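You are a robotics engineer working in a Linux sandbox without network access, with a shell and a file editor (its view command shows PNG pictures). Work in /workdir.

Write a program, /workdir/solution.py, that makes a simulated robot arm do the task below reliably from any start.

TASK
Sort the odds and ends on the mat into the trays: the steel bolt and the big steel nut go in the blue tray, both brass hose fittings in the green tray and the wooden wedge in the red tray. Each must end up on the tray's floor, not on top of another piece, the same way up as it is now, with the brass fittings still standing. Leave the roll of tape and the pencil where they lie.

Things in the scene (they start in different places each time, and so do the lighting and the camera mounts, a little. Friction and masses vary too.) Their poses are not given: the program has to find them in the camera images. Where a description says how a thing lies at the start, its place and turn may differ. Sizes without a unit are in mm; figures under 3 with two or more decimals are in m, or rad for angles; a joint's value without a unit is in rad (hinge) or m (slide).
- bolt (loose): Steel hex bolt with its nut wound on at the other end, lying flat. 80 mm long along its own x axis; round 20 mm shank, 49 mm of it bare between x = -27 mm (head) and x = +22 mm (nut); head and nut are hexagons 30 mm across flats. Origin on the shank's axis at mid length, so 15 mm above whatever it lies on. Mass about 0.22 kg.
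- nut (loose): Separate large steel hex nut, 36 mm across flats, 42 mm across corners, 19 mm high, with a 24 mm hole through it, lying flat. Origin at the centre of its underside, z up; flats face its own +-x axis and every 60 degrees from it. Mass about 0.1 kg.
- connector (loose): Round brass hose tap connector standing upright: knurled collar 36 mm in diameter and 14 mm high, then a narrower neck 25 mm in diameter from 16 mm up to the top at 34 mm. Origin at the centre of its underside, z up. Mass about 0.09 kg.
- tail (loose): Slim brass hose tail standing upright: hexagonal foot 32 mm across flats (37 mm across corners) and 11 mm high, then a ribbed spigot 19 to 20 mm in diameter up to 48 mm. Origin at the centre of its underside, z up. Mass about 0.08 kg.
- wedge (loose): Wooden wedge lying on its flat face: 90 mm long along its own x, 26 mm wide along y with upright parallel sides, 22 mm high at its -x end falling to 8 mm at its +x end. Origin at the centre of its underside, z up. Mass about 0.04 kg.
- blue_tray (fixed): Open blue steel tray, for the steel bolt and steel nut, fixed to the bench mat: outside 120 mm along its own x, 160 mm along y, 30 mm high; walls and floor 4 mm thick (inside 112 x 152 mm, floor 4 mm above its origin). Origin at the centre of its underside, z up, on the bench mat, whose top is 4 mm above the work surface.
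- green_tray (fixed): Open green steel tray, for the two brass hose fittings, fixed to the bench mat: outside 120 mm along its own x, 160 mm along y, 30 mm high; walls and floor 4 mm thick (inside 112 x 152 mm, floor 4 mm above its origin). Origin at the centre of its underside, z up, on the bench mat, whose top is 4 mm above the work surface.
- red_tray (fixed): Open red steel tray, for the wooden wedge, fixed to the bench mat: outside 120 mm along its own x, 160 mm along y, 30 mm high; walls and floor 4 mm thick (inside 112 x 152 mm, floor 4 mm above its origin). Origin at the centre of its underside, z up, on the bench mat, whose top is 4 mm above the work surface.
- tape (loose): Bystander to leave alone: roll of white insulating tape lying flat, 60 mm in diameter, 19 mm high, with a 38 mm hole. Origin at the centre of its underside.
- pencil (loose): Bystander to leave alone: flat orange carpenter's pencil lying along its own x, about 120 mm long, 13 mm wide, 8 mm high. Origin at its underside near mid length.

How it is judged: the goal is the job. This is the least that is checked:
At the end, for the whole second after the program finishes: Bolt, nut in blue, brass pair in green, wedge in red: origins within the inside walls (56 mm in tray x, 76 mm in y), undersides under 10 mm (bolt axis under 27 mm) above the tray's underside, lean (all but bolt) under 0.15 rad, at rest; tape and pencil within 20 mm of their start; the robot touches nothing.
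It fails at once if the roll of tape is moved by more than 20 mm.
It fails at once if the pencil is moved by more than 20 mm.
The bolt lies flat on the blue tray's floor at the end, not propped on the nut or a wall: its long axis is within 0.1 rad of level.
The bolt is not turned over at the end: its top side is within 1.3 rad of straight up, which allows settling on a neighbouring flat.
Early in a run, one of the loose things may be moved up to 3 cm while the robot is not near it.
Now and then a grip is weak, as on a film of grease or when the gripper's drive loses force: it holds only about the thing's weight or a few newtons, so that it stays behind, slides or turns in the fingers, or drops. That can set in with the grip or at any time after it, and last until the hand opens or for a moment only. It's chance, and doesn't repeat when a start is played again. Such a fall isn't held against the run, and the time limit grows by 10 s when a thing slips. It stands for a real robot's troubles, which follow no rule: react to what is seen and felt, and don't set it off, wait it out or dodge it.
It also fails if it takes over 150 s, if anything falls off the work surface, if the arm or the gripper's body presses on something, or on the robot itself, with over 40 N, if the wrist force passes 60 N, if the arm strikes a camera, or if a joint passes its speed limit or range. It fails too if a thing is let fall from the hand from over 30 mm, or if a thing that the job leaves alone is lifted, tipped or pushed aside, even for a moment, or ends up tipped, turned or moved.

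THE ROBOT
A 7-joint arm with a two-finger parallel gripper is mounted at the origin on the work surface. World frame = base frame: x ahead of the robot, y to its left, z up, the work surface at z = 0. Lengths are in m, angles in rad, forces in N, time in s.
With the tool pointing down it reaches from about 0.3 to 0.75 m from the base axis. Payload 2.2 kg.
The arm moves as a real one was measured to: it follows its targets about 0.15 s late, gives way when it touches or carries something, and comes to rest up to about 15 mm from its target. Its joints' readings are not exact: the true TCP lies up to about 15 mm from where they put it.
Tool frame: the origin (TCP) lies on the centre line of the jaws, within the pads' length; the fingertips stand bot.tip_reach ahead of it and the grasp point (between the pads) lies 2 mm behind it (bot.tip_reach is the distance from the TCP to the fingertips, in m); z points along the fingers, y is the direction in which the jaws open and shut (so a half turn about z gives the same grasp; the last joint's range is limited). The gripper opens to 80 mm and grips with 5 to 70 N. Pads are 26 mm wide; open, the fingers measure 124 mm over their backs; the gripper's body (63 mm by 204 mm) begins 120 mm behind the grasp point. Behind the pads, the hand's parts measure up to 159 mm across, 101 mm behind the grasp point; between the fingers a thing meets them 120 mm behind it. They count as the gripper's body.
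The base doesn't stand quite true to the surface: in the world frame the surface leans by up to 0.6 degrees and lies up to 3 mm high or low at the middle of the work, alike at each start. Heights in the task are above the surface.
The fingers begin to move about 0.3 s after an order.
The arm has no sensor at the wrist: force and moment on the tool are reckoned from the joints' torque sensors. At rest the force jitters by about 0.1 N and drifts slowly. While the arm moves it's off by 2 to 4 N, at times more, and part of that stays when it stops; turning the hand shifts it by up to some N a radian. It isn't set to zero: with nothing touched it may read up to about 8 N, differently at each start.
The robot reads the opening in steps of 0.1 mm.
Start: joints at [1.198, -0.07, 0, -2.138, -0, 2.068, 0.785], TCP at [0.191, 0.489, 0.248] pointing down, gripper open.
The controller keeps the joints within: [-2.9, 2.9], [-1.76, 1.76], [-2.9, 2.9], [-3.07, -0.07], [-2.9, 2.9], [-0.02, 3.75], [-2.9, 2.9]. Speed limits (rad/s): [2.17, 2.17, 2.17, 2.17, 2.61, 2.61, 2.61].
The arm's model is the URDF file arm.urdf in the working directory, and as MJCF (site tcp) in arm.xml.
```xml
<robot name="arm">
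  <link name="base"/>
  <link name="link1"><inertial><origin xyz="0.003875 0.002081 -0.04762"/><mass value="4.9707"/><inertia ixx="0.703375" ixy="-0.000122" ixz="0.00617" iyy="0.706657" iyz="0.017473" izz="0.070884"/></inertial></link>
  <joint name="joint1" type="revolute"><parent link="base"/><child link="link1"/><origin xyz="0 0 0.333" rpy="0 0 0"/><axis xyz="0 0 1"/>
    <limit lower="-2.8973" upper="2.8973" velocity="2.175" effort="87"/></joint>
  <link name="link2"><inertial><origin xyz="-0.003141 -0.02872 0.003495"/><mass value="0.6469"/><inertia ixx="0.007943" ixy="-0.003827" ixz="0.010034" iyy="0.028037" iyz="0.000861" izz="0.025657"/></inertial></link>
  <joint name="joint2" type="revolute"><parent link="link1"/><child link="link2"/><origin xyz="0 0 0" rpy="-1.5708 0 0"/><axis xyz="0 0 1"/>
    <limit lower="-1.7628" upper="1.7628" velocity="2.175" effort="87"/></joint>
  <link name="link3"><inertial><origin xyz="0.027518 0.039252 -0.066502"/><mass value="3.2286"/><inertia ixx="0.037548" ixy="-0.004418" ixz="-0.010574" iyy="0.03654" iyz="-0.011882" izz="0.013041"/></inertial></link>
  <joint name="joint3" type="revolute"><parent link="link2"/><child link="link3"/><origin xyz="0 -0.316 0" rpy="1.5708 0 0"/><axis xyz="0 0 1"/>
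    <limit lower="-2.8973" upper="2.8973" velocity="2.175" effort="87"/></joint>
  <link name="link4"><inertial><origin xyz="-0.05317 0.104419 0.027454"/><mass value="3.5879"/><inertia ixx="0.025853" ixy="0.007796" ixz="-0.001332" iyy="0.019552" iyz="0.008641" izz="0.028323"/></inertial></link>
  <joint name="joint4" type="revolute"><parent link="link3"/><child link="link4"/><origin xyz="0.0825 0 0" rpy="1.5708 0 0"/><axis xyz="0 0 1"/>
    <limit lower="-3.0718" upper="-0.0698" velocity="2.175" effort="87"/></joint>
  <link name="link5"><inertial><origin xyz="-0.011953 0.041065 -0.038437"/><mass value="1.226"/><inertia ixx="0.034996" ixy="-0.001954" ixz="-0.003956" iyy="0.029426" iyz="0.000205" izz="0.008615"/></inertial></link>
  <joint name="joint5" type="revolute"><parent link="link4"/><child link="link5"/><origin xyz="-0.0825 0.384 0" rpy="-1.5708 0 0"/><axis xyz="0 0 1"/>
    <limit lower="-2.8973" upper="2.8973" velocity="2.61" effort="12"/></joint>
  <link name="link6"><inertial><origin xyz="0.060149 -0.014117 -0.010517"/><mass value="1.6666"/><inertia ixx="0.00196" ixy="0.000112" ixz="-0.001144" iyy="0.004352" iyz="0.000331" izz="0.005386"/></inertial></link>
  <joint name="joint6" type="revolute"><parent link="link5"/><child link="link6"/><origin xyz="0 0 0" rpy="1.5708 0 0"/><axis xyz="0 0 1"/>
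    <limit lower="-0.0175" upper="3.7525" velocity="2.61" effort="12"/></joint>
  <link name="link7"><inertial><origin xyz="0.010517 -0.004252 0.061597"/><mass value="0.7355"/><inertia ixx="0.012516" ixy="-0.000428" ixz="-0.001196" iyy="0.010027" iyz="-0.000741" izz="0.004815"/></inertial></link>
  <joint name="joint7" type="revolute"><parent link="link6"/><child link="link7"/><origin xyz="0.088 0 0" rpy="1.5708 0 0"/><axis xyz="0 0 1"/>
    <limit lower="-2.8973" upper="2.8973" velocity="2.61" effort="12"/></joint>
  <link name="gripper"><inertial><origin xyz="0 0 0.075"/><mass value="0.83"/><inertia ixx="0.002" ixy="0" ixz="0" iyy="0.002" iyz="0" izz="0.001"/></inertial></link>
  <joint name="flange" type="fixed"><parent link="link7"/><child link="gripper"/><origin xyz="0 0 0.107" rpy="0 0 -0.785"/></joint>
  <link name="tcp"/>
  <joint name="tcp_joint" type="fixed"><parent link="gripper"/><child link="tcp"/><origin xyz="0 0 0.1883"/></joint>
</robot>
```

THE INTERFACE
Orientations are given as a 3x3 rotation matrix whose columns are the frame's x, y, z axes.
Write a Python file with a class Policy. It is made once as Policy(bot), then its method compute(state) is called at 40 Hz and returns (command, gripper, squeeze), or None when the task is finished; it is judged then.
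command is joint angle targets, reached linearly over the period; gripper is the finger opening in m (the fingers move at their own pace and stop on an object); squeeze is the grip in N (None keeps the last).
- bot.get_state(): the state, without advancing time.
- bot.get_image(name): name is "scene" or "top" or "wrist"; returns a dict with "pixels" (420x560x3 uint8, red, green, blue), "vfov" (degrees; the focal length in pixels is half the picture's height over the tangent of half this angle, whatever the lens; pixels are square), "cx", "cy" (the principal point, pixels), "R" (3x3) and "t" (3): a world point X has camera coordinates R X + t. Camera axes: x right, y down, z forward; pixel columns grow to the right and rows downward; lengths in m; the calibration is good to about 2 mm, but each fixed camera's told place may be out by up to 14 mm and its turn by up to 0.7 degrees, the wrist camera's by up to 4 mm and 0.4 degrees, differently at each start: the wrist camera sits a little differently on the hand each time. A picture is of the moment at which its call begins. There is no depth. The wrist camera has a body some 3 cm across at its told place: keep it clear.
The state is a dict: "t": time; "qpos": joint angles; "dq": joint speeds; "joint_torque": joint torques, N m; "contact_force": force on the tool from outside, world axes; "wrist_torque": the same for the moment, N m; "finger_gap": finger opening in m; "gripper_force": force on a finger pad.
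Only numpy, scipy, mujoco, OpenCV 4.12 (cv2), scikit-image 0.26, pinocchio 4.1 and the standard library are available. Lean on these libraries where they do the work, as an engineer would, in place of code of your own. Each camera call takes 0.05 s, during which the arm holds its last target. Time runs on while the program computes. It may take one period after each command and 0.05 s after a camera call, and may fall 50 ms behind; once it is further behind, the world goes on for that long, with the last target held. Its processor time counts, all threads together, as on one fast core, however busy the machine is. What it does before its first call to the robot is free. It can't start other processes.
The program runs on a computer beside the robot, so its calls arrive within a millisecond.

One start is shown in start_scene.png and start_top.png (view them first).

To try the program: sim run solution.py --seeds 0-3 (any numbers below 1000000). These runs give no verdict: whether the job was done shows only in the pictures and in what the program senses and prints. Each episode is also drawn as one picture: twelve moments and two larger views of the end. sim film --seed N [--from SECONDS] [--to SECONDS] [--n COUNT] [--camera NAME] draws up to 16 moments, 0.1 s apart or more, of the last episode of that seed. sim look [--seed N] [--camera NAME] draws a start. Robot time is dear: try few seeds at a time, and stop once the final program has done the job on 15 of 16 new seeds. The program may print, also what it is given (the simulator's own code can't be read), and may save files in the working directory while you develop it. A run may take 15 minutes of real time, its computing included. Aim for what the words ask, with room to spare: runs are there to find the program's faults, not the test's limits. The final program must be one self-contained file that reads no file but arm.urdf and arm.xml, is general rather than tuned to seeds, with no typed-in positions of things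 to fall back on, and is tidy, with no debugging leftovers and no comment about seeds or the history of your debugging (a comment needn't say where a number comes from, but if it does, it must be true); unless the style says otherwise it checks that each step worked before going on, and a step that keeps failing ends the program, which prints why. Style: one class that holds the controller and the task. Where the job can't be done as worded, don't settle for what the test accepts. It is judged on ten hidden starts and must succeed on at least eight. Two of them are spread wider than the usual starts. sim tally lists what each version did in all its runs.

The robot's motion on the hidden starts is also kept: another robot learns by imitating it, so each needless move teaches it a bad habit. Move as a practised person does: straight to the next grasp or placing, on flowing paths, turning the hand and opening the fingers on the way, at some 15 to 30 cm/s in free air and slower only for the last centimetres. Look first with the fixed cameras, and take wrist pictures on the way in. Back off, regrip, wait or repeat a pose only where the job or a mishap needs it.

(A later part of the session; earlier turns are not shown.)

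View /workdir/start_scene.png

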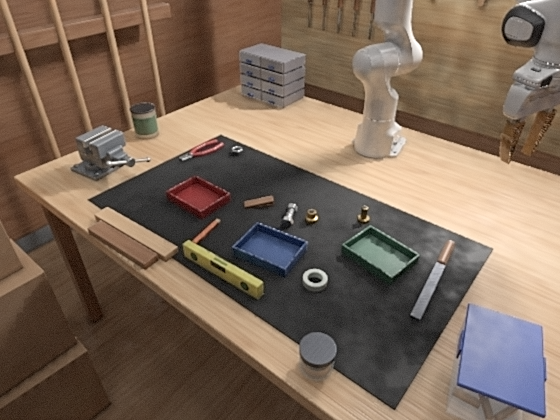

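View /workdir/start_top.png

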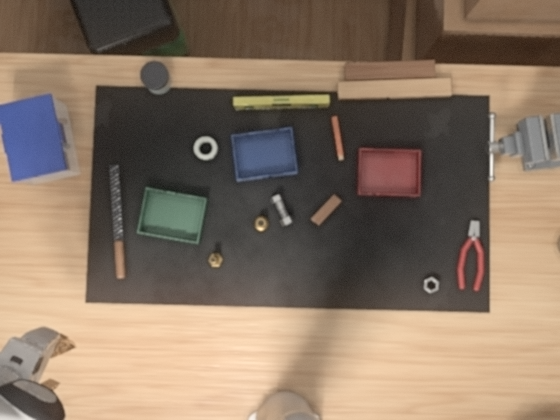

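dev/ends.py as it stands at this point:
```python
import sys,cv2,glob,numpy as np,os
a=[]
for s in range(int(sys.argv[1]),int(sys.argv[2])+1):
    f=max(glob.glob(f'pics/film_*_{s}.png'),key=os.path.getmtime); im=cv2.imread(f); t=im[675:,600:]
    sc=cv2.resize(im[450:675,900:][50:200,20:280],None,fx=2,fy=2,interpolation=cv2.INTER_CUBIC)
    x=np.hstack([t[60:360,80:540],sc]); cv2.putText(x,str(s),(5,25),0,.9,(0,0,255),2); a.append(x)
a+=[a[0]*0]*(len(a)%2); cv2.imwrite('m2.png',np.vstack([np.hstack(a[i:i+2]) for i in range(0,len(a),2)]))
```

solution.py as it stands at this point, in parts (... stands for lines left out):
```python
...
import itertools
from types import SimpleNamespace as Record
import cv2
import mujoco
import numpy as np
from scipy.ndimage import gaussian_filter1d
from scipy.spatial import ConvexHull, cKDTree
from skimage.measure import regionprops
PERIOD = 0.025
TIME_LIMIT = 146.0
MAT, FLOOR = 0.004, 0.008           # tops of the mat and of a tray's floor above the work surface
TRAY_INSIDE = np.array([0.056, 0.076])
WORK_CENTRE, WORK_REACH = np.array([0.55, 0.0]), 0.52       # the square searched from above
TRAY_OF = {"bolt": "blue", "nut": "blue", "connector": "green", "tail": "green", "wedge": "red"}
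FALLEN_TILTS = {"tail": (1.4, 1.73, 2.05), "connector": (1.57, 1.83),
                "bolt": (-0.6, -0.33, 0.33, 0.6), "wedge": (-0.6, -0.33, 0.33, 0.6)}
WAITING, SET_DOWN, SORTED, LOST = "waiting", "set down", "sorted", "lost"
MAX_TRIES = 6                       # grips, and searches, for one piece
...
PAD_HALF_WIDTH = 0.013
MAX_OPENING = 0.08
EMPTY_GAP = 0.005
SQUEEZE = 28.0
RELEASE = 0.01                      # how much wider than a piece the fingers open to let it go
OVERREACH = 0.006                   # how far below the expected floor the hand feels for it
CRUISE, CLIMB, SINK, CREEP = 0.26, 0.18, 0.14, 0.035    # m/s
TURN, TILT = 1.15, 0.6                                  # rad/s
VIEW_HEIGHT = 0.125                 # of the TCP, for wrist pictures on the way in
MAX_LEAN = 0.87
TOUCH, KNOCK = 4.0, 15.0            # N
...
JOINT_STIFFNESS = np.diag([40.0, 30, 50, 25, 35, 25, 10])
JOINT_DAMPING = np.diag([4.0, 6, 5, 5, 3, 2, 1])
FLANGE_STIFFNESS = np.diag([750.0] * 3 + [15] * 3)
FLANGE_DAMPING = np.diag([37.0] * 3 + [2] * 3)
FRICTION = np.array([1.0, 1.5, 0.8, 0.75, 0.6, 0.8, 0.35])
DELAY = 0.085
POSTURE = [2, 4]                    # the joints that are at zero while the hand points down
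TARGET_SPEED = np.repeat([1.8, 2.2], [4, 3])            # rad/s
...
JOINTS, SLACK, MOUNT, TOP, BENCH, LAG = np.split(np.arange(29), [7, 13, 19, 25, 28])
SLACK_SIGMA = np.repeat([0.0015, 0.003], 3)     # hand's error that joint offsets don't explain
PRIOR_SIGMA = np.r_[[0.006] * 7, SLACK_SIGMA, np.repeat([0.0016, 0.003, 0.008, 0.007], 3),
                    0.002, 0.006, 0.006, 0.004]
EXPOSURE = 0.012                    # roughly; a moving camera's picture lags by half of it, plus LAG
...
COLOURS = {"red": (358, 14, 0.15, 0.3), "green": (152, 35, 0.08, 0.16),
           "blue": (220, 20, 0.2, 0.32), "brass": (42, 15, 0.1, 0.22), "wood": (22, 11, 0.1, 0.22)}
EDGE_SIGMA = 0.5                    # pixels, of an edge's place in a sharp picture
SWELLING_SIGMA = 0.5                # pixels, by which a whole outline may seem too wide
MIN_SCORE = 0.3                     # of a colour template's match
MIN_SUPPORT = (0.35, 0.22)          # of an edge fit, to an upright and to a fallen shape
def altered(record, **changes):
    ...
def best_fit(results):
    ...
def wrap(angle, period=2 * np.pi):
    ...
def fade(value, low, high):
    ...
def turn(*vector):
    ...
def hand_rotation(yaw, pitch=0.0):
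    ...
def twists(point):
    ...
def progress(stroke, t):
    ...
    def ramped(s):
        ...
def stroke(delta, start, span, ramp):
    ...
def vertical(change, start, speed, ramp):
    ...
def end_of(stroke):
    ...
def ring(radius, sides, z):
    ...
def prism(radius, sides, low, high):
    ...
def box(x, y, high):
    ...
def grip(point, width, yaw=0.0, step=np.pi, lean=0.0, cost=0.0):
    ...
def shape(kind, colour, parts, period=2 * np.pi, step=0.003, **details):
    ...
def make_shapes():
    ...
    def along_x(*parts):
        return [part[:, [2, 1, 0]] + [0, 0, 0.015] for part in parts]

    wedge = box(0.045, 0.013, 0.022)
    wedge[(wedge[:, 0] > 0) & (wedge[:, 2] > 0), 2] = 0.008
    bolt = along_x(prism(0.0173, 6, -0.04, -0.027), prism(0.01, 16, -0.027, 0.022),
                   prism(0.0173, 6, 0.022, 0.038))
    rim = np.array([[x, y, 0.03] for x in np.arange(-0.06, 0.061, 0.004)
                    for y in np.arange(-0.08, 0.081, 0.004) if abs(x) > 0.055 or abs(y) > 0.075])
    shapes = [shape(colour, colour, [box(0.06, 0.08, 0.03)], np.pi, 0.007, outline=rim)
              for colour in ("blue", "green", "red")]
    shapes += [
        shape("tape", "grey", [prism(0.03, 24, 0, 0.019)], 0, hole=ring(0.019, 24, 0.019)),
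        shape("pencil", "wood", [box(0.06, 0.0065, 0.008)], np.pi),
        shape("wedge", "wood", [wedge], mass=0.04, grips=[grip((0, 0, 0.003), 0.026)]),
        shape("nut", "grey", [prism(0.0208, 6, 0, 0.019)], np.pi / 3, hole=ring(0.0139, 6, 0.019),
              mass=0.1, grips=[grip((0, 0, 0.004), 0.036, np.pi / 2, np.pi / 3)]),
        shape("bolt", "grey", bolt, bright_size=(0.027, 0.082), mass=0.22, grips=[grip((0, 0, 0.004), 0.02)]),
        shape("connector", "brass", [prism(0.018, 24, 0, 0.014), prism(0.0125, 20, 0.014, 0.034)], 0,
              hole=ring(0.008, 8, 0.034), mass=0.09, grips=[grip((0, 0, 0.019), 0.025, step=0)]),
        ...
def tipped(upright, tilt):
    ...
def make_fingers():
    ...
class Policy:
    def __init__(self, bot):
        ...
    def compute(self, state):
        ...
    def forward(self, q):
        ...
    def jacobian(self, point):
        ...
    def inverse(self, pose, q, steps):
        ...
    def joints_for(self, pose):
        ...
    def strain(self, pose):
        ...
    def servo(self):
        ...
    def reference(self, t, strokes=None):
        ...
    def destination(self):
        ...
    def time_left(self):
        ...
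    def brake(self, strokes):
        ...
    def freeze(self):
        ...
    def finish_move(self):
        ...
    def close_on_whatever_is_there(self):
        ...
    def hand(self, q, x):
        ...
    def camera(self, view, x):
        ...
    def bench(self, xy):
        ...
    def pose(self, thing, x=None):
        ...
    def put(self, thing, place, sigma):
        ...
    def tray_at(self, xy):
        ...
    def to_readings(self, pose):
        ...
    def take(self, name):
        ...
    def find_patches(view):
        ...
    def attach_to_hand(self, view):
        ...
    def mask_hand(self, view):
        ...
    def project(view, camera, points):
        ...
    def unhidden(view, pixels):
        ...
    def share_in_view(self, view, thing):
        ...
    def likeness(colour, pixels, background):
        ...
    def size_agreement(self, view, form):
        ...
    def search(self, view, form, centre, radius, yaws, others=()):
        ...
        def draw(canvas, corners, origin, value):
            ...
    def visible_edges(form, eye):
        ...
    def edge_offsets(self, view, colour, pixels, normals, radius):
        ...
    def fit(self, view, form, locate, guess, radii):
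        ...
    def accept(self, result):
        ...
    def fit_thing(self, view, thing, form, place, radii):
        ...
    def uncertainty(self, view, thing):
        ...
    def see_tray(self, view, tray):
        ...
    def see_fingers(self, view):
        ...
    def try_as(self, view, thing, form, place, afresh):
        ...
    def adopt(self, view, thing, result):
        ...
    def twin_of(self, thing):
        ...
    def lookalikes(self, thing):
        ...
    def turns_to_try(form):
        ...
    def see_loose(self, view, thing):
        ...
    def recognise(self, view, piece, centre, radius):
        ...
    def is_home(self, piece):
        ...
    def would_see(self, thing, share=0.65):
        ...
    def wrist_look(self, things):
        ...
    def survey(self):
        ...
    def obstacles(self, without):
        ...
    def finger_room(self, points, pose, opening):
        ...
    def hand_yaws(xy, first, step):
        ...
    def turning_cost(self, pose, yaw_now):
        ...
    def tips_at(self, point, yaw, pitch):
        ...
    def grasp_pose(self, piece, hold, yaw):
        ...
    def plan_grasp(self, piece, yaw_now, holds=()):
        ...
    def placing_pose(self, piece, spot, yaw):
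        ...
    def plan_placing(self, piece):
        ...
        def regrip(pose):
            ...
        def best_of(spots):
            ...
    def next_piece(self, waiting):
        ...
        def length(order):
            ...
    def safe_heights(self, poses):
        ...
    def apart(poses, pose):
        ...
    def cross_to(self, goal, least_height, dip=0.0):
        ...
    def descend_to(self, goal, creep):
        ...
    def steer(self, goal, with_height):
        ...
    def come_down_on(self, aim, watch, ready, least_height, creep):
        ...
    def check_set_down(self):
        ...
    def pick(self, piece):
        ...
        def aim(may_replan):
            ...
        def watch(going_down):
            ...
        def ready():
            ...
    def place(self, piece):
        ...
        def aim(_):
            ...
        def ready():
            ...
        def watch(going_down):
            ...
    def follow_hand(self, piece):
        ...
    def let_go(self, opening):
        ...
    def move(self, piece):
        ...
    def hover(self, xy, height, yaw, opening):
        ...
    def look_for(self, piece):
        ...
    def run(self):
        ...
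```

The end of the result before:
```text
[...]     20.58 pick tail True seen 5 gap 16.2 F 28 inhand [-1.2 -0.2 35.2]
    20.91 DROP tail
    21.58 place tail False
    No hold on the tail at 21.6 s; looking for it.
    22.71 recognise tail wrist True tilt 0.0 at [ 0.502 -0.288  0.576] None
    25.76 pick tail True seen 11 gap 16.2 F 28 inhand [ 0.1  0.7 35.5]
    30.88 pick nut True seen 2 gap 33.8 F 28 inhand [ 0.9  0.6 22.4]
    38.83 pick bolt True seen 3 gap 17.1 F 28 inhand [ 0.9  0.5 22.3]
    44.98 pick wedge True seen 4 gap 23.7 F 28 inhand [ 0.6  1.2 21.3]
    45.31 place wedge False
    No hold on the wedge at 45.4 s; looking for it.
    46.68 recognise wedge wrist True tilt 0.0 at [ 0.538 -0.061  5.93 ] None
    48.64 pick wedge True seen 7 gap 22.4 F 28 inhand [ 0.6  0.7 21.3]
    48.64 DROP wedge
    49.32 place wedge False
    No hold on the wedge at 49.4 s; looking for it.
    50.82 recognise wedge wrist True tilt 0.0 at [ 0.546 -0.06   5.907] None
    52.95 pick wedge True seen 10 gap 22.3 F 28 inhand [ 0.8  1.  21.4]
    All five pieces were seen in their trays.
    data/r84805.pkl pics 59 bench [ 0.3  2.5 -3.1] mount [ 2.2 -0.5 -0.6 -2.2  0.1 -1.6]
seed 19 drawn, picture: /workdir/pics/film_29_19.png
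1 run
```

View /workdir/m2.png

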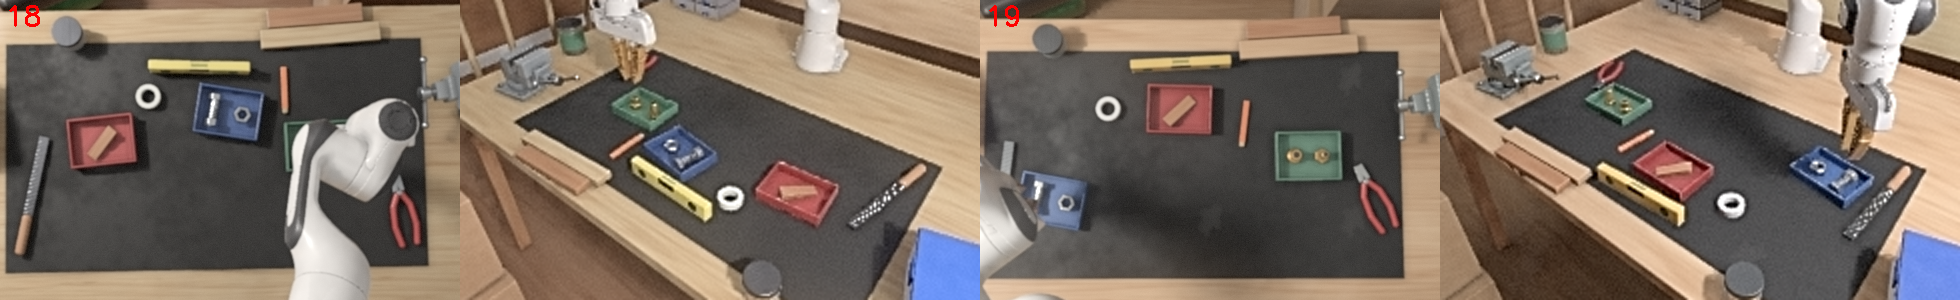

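```bash
cd /workdir && export OMP_NUM_THREADS=1 && python dev/show.py 9659 17 36 e | cut -c1-250; python - <<'E'
import pickle,numpy as np
np.set_printoptions(precision=1,suppress=True,linewidth=200)
L=pickle.load(open('data/r9659.pkl','rb'))
for p in L['pics']:
    if 'x' in p: print(round(p['st']['t'],1),p['x'][:7]*1e3,p['x'][7:13]*1e3,p['x'][13:16]*1e3,p['x'][25:29]*1e3)
E
cat dev/show.py
```

```text

17.03 fit nut 0.55/0; fit nut 0.34/1; fit nut 0.29/1;
17.06 steer [  0.   0. -61.   0.  -0.   0.   0.];
17.28 fit blue 0.51/1; search tail 0.78;
17.36 fit tail 0.43/0; fit tail 0.34/0; fit tail 0.39/1; fit connector 0.22/0;
17.38 steer [ -0.  -0. -61.   0.  -0.   0.   0.];
17.68 fit blue 0.63/1; search tail 0.76;
17.76 fit tail 0.46/0; fit tail 0.41/0; fit tail 0.47/1; fit connector 0.25/0;
17.78 steer [-0.  0.  0.  1. -0.  0.  0.];
18.08 fit blue 0.64/1; search tail 0.74;
18.16 fit tail 0.64/1; fit tail 0.57/2; fit tail 0.46/0; fit connector 0.16/0;
18.18 steer [-0.  1.  0.  3. -0.  0.  0.];
19.03 pick tail True seen 4 gap 16.2 F 28 inhand [-0.1  0.4 34.9];   placing room 19 spot (0, 0.036) cost 0.8;
20.36 DROP tail;
20.96   touch 18.3 above goal;
21.51 fit green 0.70/2;
21.58 steer [-1.  0.  0. -0.  0.  0.  0.];
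22.46 place tail True;
23.01 fit blue 0.63/5; fit green 0.88/0; search tail 0.78;
23.08 fit tail 0.62/2; fit tail 0.61/2; fit tail 0.48/2;
23.11 steer [ -0.  -1. -55.   1.  -0.   0.   0.];
24.01 fit green 0.55/2; search connector 0.59;
24.08 fit connector 0.56/2;
24.11 steer [ -4.  -2. -56.   1.  -0.   0.   0.];
24.41 search connector 0.71;
24.48 fit connector 0.53/1;
24.51 steer [-0. -0. -0. -0. -0.  0.  0.];
25.46 pick connector True seen 2 gap 18.3 F 28 inhand [-2.1 -0.4 37.3];   placing room 20 spot (0, -0.036) cost 0.8;
26.18 DROP connector;
26.76 fit green 0.68/0;
26.83 steer [  1.  -0. -70.  -0.   0.   0.   0.];
26.86 place connector False;
28.13 fit green 0.89/1; search connector 0.58; fit connector 0.63/0; search connector1.57 0.61; fit connector1.57 0.24/0; fit connector1.57 0.29/0; search connector1.83 0.58; fit connector1.83 0.25/0; fit connector1.83 0.30/1; recognise connector wri
28.21 fit tail 0.64/1; fit tail 0.68/3; fit tail 0.52/1;
28.53 fit green 0.89/0; search connector 0.63;
28.61 fit connector 0.56/0;
28.63 steer [ -0.  -0. -55.  -0.  -0.   0.   0.];
28.93 fit green 0.92/0; search connector 0.65;
29.01 fit connector 0.61/0;
29.03 steer [ -0.  -0. -55.  -0.  -0.   0.   0.];
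29.33 fit green 0.86/0; search connector 0.64;
29.41 fit connector 0.63/0;
29.43 steer [ -0.  -0. -55.  -1.  -0.   0.   0.];
29.73 fit green 0.80/0; search connector 0.63;
29.81 fit connector 0.58/0;
29.83 steer [-0.  0. -0. -0. -0.  0.  0.];
30.86 pick connector True seen 7 gap 18.3 F 28 inhand [ 0.4  1.1 37.5];   placing room 14 spot (0, -0.036) cost 0.5;
31.51 fit green 0.78/0;
31.58 steer [  0.   0. -71.  -0.   0.   0.   0.];
32.61   touch 6.1 above goal;
33.01 place connector True;
33.86 fit blue 0.59/1; fit green 0.59/0; search connector 0.65;
33.93 fit connector 0.55/1;
0.1 [0. 0. 0. 0. 0. 0. 0.] [0. 0. 0. 0. 0. 0.] [-0.4 -2.2  0.5] [ 0.2  1.2 -0.1  0. ]
1.0 [-0.2  0.  -0.1 -0.2 -0.  -0.2  0.1] [-0. -0.  0. -0. -0. -0.] [-0.4 -2.2  0.5] [ 0.2  1.2 -0.1 -0.1]
1.6 [-0.3 -0.  -0.3 -0.2 -0.  -0.2  0.1] [-0. -0.  0. -0. -0. -0.] [-0.3 -2.1  0.4] [ 0.2  1.2 -0.2 -0.1]
2.0 [-0.1  0.1 -0.1 -0.2  0.1 -0.1  0.1] [-0. -0. -0.  0. -0. -0.] [-0.2 -2.1  0.3] [ 0.3  1.1 -0.1 -0.1]
2.4 [ 0.7  0.7  0.5  0.2  1.9 -1.9  1.6] [ 0.6  0.3 -0.1 -0.3  0.4 -0.3] [-0.3 -2.2  0.2] [ 0.3  2.2  1.  -0.9]
4.4 [ 0.7  1.3  1.8  0.2  3.1 -2.2  3.8] [-0.1  0.6 -0.1 -0.3  0.4 -0.6] [-0.3 -2.1  0.2] [ 0.2  3.1  1.  -0.4]
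6.2 [ 0.8  1.3  1.9 -0.6  4.8 -2.3  4.7] [-0.1  0.9 -0.1  0.   0.4 -0.7] [-0.3 -2.1  0.1] [ 0.1  3.3  0.5 -0.6]
6.6 [ 0.7  1.4  1.9  0.1  7.  -1.7  4.3] [-0.9  1.3 -0.5  0.5  0.7 -0.7] [-0.2 -2.2  0.2] [ 0.3  2.9  1.3 -1.5]
7.0 [ 1.   0.7  1.8 -0.6  9.6 -1.5  8.3] [-2.2 -0.1 -0.2 -0.2  0.7 -2.4] [-0.2 -2.2  0.2] [ 0.1  1.8  2.1 -0.6]
9.8 [ 2.   2.3  2.1 -1.2  7.2 -1.1  6.2] [-2.  -0.4 -1.  -0.4  0.6 -0.7] [-0.2 -2.2  0.4] [ 0.2  2.3 -1.  -0.7]
12.0 [ 2.   2.8  2.1 -0.9  6.1 -1.5  5.3] [-2.  -0.3 -0.9 -0.3  0.7 -0.3] [-0.2 -2.2  0.4] [ 0.3  2.6 -2.  -1.2]
12.5 [ 2.5  3.7  1.8 -2.1  6.7 -2.4  4.9] [-0.6  1.1 -2.4  1.   1.1  0.1] [-0.1 -2.2  0.5] [ 0.7  2.  -5.8 -1.4]
12.9 [ 2.2  4.2  1.4 -2.4  8.4 -3.5  4.4] [-0.5  0.7 -2.5  1.7  1.4 -0.9] [ 0.  -2.2  0.6] [ 1.2  1.2 -9.5 -1.4]
15.2 [ 2.4  5.1  1.6 -2.3  7.9 -3.4  4.8] [-0.9  0.9 -2.   0.7  1.1 -0.3] [ 0.1 -2.1  0.6] [  1.2   2.  -10.1  -1.2]
17.0 [ 2.4  5.6  1.7 -2.3  8.1 -3.2  4.8] [-0.8  0.8 -1.9  0.6  0.7 -0.2] [ 0.  -2.1  0.6] [  1.1   2.1 -10.5  -1.1]
17.3 [ 2.3  5.6  1.8 -2.5  8.4 -3.1  4.6] [-0.7  1.  -1.8  0.8  0.6 -0.2] [ 0.  -2.1  0.6] [  1.2   2.1 -10.6  -1.3]
17.7 [ 2.2  5.3  1.7 -2.8  8.6 -3.6  4.6] [-0.6  0.5 -2.   0.8  1.2 -0.7] [ 0.1 -2.   0.6] [  1.3   2.4 -10.7  -1.4]
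18.1 [ 2.3  5.3  1.3 -3.   9.7 -3.7  4.4] [-0.8 -0.1 -1.9  0.9  1.4 -1.4] [ 0.1 -1.9  0.6] [  1.2   3.  -10.5  -1.5]
21.5 [ 1.7  6.1  1.9 -2.7  9.9 -3.7  4.4] [-0.3 -0.1 -1.5  1.2  0.4 -1.1] [ 0.  -1.9  0.6] [  1.2   2.3 -11.9  -1.5]
23.0 [ 0.8  5.6  1.7 -3.3 12.  -4.4  3.1] [ 0.2  1.  -0.7  1.9 -0.6 -0.3] [-0.  -1.8  0.5] [  1.2   1.1 -11.5  -1.2]
24.0 [ 1.4  5.9  0.9 -3.4 13.3 -4.6  2.8] [ 1.4  1.  -0.5  1.3 -1.4 -0.6] [-0.1 -1.8  0.5] [  1.    0.7 -11.2  -0.9]
24.4 [ 1.4  5.9  1.  -3.5 13.2 -4.5  2.9] [ 1.4  0.9 -0.3  1.1 -1.2 -0.5] [-0.1 -1.8  0.5] [  0.9   0.8 -11.1  -1. ]
26.8 [ 1.5  6.   1.  -3.5 13.3 -4.5  2.9] [ 0.8  1.  -0.4  0.8 -0.7 -0.2] [-0.1 -1.8  0.4] [  0.9   0.7 -11.2  -1.1]
28.1 [ 1.5  6.   0.9 -3.4 13.7 -4.8  2.6] [ 0.5  1.2 -0.4  0.9 -0.7  0.2] [-0.1 -1.8  0.4] [  1.    0.5 -11.   -1. ]
28.5 [ 1.6  6.   0.8 -3.4 13.7 -4.8  2.6] [ 0.5  1.3 -0.6  0.8 -0.7  0.4] [-0.1 -1.8  0.4] [  1.    0.5 -11.1  -0.9]
28.9 [ 1.7  6.   0.8 -3.5 13.6 -4.8  2.7] [ 0.4  1.3 -0.6  0.6 -0.5  0.5] [-0.1 -1.8  0.5] [  1.    0.4 -11.1  -0.8]
29.3 [ 1.7  6.   0.8 -3.6 13.6 -4.8  2.7] [ 0.5  1.3 -0.6  0.4 -0.3  0.5] [-0.1 -1.8  0.5] [  1.    0.3 -11.2  -0.8]
29.7 [ 1.8  5.9  0.8 -3.6 13.5 -4.8  2.8] [ 0.5  1.1 -0.5  0.2 -0.3  0.2] [-0.1 -1.8  0.5] [  1.    0.4 -11.2  -0.8]
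31.5 [ 1.9  5.9  0.8 -3.6 13.4 -4.8  2.9] [ 0.4  1.1 -0.6 -0.  -0.2  0.3] [-0.2 -1.8  0.5] [  1.    0.4 -11.2  -0.7]
33.9 [ 2.1  5.9  0.8 -3.7 13.8 -5.   2.5] [ 0.3  1.2 -0.3  0.4 -0.5  1.4] [-0.1 -1.8  0.5] [  1.   -0.1 -11.2  -0.7]
from offline import *
L=pickle.load(open(f'data/r{sys.argv[1]}.pkl','rb')); t0,t1=map(float,sys.argv[2:4]); mode=sys.argv[4]
for p in L['pics']:
    if p['im']['pixels'].ndim<3: p['im']['pixels']=cv2.imdecode(p['im']['pixels'],1)
b=Bot(); b.st=L['pics'][0]['st']; P=S.Policy(b)
if 'e' in mode:
    last=None
    for t,m in L['ev']:
        if t0<=t<=t1: print(f'\n{t:.2f}' if t!=last else '',m,end=';'); last=t
if 't' in mode:
    for k in L['ticks'][::int(sys.argv[5]) if len(sys.argv)>5 else 3]:
        st=k['st']
        if t0<=st['t']<=t1:
            p=P.forward(st['qpos'])[0]; v=(P.jacobian(p)@st['dq'])[:3]
            print(f"{st['t']:.2f}",p*1e3,(p-k['ref'][:3])*1e3,f"v{np.linalg.norm(v):.2f} gap {st['finger_gap']*1e3:.1f} F {st['gripper_force']:.1f}",st['contact_force'],f"{k['dt']*1e3:.0f}ms")
if 'p' in mode:
    ims=[]
    for p in L['pics']:
        if 'x' in p and t0<=p['st']['t']<=t1:
            b.st,b.im=p['st'],p['im']; v=P.take(p['n']); P.x=p['x'].copy()
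            for t,f in zip(P.things,p['forms']):
                t.shape=P.shapes[f[0]] if not f[1] else next(g for g in P.fallen if g.kind==f[0] and g.tilt==f[1]); t.level=f[2]; t.known=f[3] and not f[4]
            im=cv2.resize(overlay(P,v,b.im['pixels']),(672,504),interpolation=cv2.INTER_AREA); cv2.putText(im,f"{p['st']['t']:.2f}",(5,20),0,.7,(0,255,255),2); ims.append(im)
    ims=ims[:12]; ims+=[ims[0]*0]*(-len(ims)%3); cv2.imwrite('m.png',np.vstack([np.hstack(ims[i:i+3]) for i in range(0,len(ims),3)]))
```

```bash
cd /workdir && export OMP_NUM_THREADS=1 && python dev/show.py 9659 25.0 26.0 t 2; python dev/show.py 9659 30.4 31.2 t 2;  python dev/show.py 9659 11.9 32 p; sim film --seed 18 --from 30.5 --to 31.1 --n 4 --camera wrist
```

View /workdir/m.png

```text
25.03 [ 322.1 -381.1   51.5] [1.6 1.  1.1] v0.01 gap 49.0 F 0.0 [ 0.7 -2.5  0.3] 1ms
25.08 [ 321.8 -381.    51.2] [1.4 1.  1.2] v0.00 gap 46.8 F 0.0 [ 0.4 -2.   0.6] 0ms
25.13 [ 321.7 -381.1   51.2] [1.2 0.9 1.2] v0.01 gap 42.8 F 0.0 [ 0.7 -2.3  0.6] 0ms
25.18 [ 321.6 -381.2   51.2] [1.1 0.8 1.2] v0.00 gap 38.2 F 0.0 [ 0.6 -2.2  0.7] 0ms
25.23 [ 321.5 -381.3   51.2] [1.  0.8 1.2] v0.00 gap 33.3 F 0.0 [ 0.6 -2.1  0.7] 0ms
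25.28 [ 321.4 -381.4   51.2] [0.9 0.7 1.2] v0.00 gap 28.3 F 0.0 [ 0.5 -1.9  0.7] 0ms
25.33 [ 321.3 -381.3   51.2] [0.8 0.7 1.2] v0.00 gap 23.3 F 2.3 [ 0.3 -1.7  0.9] 0ms
25.38 [ 321.3 -381.3   51.1] [0.8 0.7 1.1] v0.00 gap 18.8 F 28.2 [ 0.8 -2.1  1. ] 1ms
25.43 [ 321.3 -381.3   51.1] [0.8 0.7 1.1] v0.00 gap 18.3 F 28.0 [ 0.7 -1.9  0.9] 0ms
25.48 [ 321.3 -381.3   51.1] [0.8 0.7 1.1] v0.00 gap 18.3 F 28.0 [ 1. -2.  1.] 0ms
25.53 [ 321.3 -381.3   51.1] [0.8 0.7 1.2] v0.00 gap 18.3 F 28.0 [ 0.9 -2.   1. ] 1ms
25.58 [ 321.3 -381.4   51.3] [0.9 0.7 1.2] v0.01 gap 18.3 F 28.0 [ 0.1 -1.5 -1.1] 0ms
25.63 [ 321.5 -381.7   52.4] [1.1 0.3 1.2] v0.04 gap 18.2 F 28.0 [ 0.2 -2.1 -1.6] 0ms
25.68 [ 321.8 -382.    55.4] [1.3 0.  1.2] v0.08 gap 18.2 F 28.0 [ 0.3 -1.6 -1.6] 0ms
25.73 [ 322.  -382.1   60.4] [ 1.2 -0.2  1.1] v0.12 gap 18.2 F 28.0 [-0.2 -1.3 -1.7] 0ms
25.78 [ 323.2 -382.    67.5] [ 0.8 -0.5  0.9] v0.16 gap 18.2 F 28.0 [-1.2 -1.8 -1.7] 0ms
25.83 [ 326.1 -381.4   75.8] [ 0.7 -0.9  0.7] v0.19 gap 18.2 F 28.0 [-1.7 -2.  -0.3] 0ms
25.88 [ 331.2 -380.2   84.7] [ 0.9 -1.2  0.5] v0.22 gap 18.2 F 28.0 [-2.2 -3.3 -1.4] 1ms
25.93 [ 338.6 -378.2   93.7] [ 1.2 -1.3  0.5] v0.25 gap 18.2 F 28.0 [-1.8 -2.8 -1. ] 0ms
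25.98 [ 348.1 -375.4  102.2] [ 1.6 -1.2  0.3] v0.27 gap 18.2 F 28.0 [-1.8 -2.   0.1] 1ms
30.43 [ 513.3 -323.5   52.3] [-0.1  0.3  1.4] v0.01 gap 49.0 F 0.0 [ 2.3 -0.4 -0.2] 0ms
30.48 [ 513.2 -323.5   52.1] [-0.2  0.3  1.5] v0.00 gap 46.8 F 0.0 [ 2.4 -0.5  0. ] 1ms
30.53 [ 513.2 -323.5   52.1] [-0.2  0.3  1.6] v0.00 gap 42.8 F 0.0 [ 2.5 -0.2  0. ] 0ms
30.58 [ 513.2 -323.5   52.1] [-0.3  0.3  1.5] v0.00 gap 38.2 F 0.0 [ 2.7 -0.4  0.2] 0ms
30.63 [ 513.2 -323.5   52.1] [-0.3  0.3  1.5] v0.00 gap 33.3 F 0.0 [ 2.5 -0.3  0. ] 0ms
30.68 [ 513.2 -323.5   52.1] [-0.3  0.3  1.5] v0.00 gap 28.3 F 0.0 [ 2.5 -0.3  0. ] 0ms
30.73 [ 513.1 -323.4   52. ] [-0.3  0.3  1.5] v0.00 gap 23.3 F 2.4 [2.4 0.3 0.2] 0ms
30.78 [ 513.1 -323.4   52. ] [-0.3  0.3  1.5] v0.00 gap 18.8 F 28.2 [ 2.7 -0.1  0.1] 0ms
30.83 [ 513.1 -323.4   52. ] [-0.3  0.3  1.5] v0.00 gap 18.3 F 28.0 [ 2.8 -0.1  0.2] 1ms
30.88 [ 513.1 -323.5   52. ] [-0.3  0.3  1.5] v0.00 gap 18.3 F 28.0 [ 2.6 -0.4  0.2] 0ms
30.93 [ 513.1 -323.5   52. ] [-0.3  0.3  1.5] v0.00 gap 18.3 F 28.0 [ 2.8 -0.2  0.2] 0ms
30.98 [ 513.1 -323.5   52.1] [-0.3  0.3  1.5] v0.00 gap 18.3 F 28.0 [ 2.7 -0.4 -1. ] 1ms
31.03 [ 513.5 -323.7   53. ] [0.  0.  1.2] v0.03 gap 18.3 F 28.0 [ 2.3 -0.5 -2. ] 1ms
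31.08 [ 513.9 -324.    55.6] [ 0.4 -0.2  0.9] v0.07 gap 18.3 F 28.0 [ 2.7 -0.8 -2.4] 1ms
31.13 [ 514.1 -324.1   60.4] [ 0.6 -0.4  0.5] v0.12 gap 18.3 F 28.0 [ 2.1 -1.3 -2.1] 0ms
31.18 [ 514.2 -324.2   67.3] [ 0.7 -0.4  0.2] v0.16 gap 18.3 F 28.0 [ 1.8 -0.8 -1.4] 0ms
picture: /workdir/pics/part_1_18.png
```

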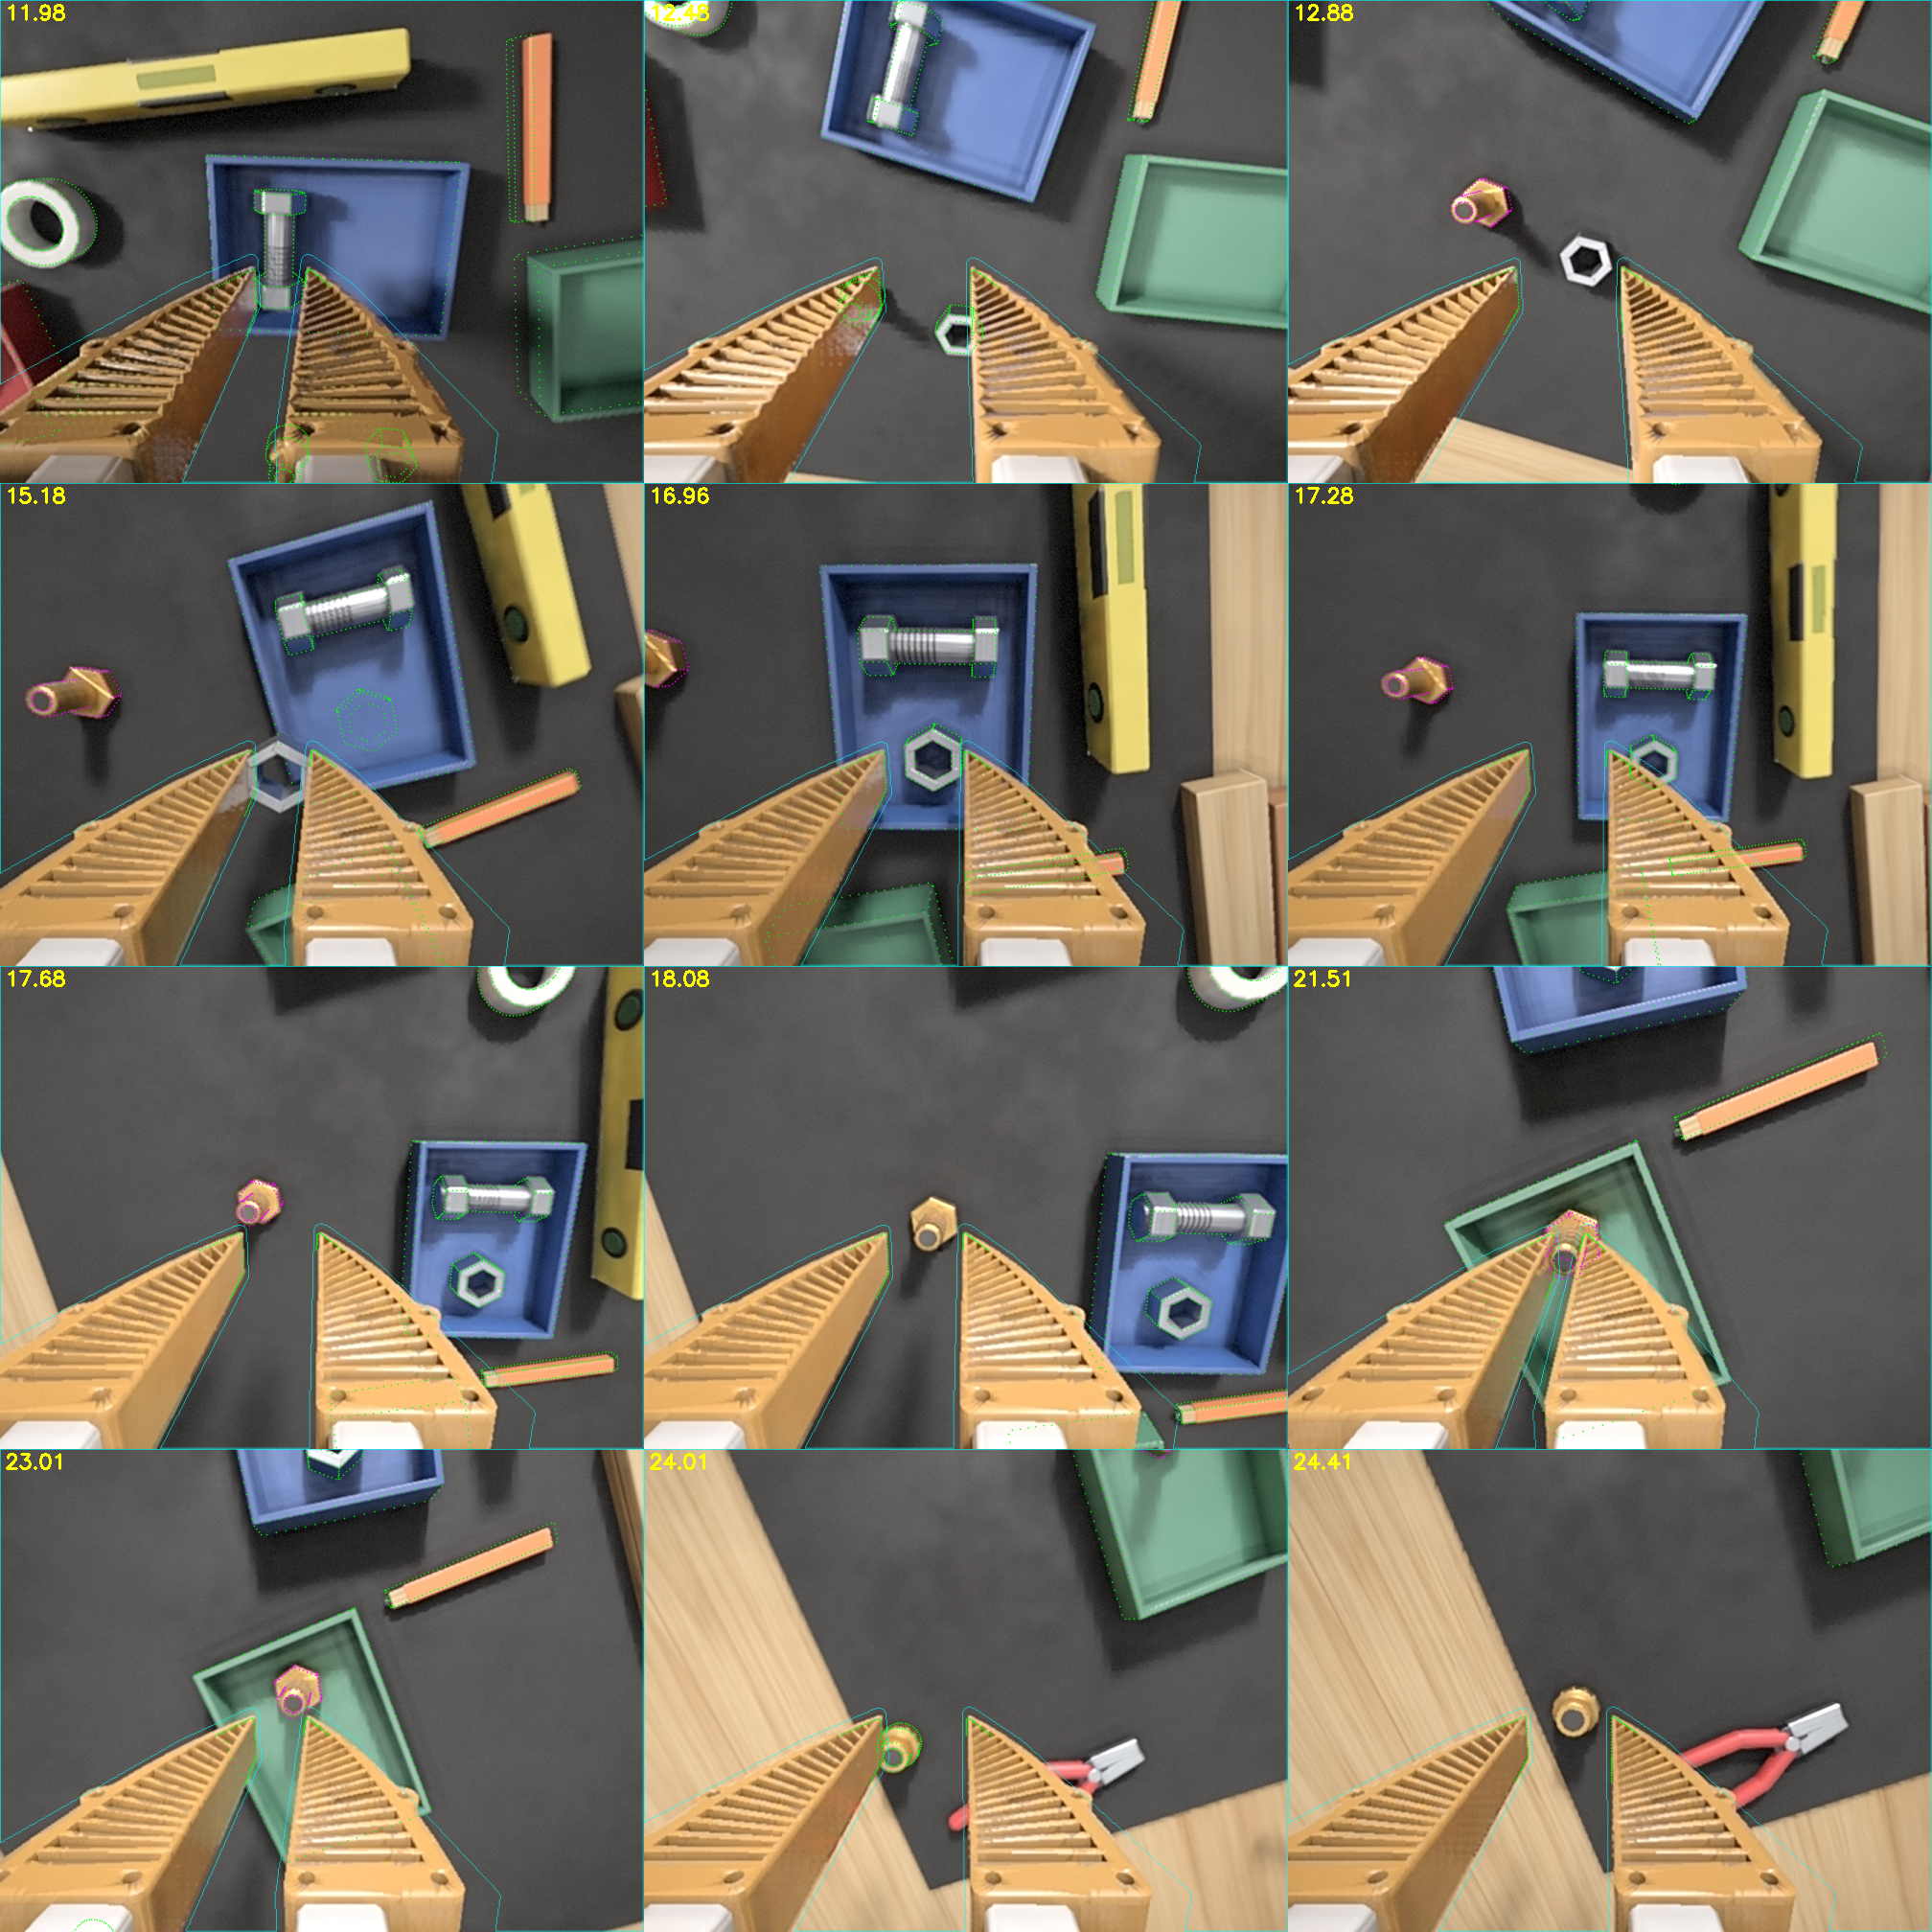

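```bash
cd /workdir && export OMP_NUM_THREADS=1 && sed -i 's/grips=\[grip((0, 0, 0.019), 0.025, step=0)\]/grips=[grip((0, 0, 0.018), 0.025, step=0)]/' solution.py && python - <<'E'
import ast,re
src=open('solution.py').read(); t=ast.parse(src)
names=[n.name for n in ast.walk(t) if isinstance(n,ast.FunctionDef)]+[x.id for n in t.body if isinstance(n,ast.Assign) for x in ast.walk(n) if isinstance(x,ast.Name) and isinstance(x.ctx,ast.Store)]+[a.asname or a.name for n in t.body if isinstance(n,(ast.Import,ast.ImportFrom)) for a in n.names]
print('once:',[n for n in names if len(re.findall(r'\b'+n+r'\b',src))<2])
print([a for a in set(re.findall(r'self\.(\w+)',src)) if len(re.findall(r'\b'+a+r'\b',src))<2], max(map(len,src.splitlines())))
E
sim run solution.py --seeds 200-203; python dev/ends.py 200 203
```

View /workdir/m2.png

```text
once: ['__init__', 'compute']
[] 119
seed 200: ran (35.28 s, 0.35 s of it while the program computed)
  peaks (forces smoothed over 0.04 s; joint_speed as a share of its limit): {'wrist_N': 7.72, 'joint_speed': 0.44}
  printed:
    All five pieces were seen in their trays.
seed 201: ran (31.22 s, 0.35 s of it while the program computed)
  peaks (forces smoothed over 0.04 s; joint_speed as a share of its limit): {'wrist_N': 7.93, 'joint_speed': 0.55}
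  printed:
    All five pieces were seen in their trays.
seed 202: ran (30.22 s, 0.34 s of it while the program computed)
  peaks (forces smoothed over 0.04 s; joint_speed as a share of its limit): {'wrist_N': 7.55, 'joint_speed': 0.5}
  printed:
    All five pieces were seen in their trays.
seed 203: ran (32.04 s, 0.34 s of it while the program computed)
  peaks (forces smoothed over 0.04 s; joint_speed as a share of its limit): {'wrist_N': 6.2, 'joint_speed': 0.53}
  printed:
    All five pieces were seen in their trays.
seed 200 drawn, picture: /workdir/pics/film_33_200.png
seed 201 drawn, picture: /workdir/pics/film_33_201.png
seed 202 drawn, picture: /workdir/pics/film_33_202.png
seed 203 drawn, picture: /workdir/pics/film_33_203.png
4 run
```

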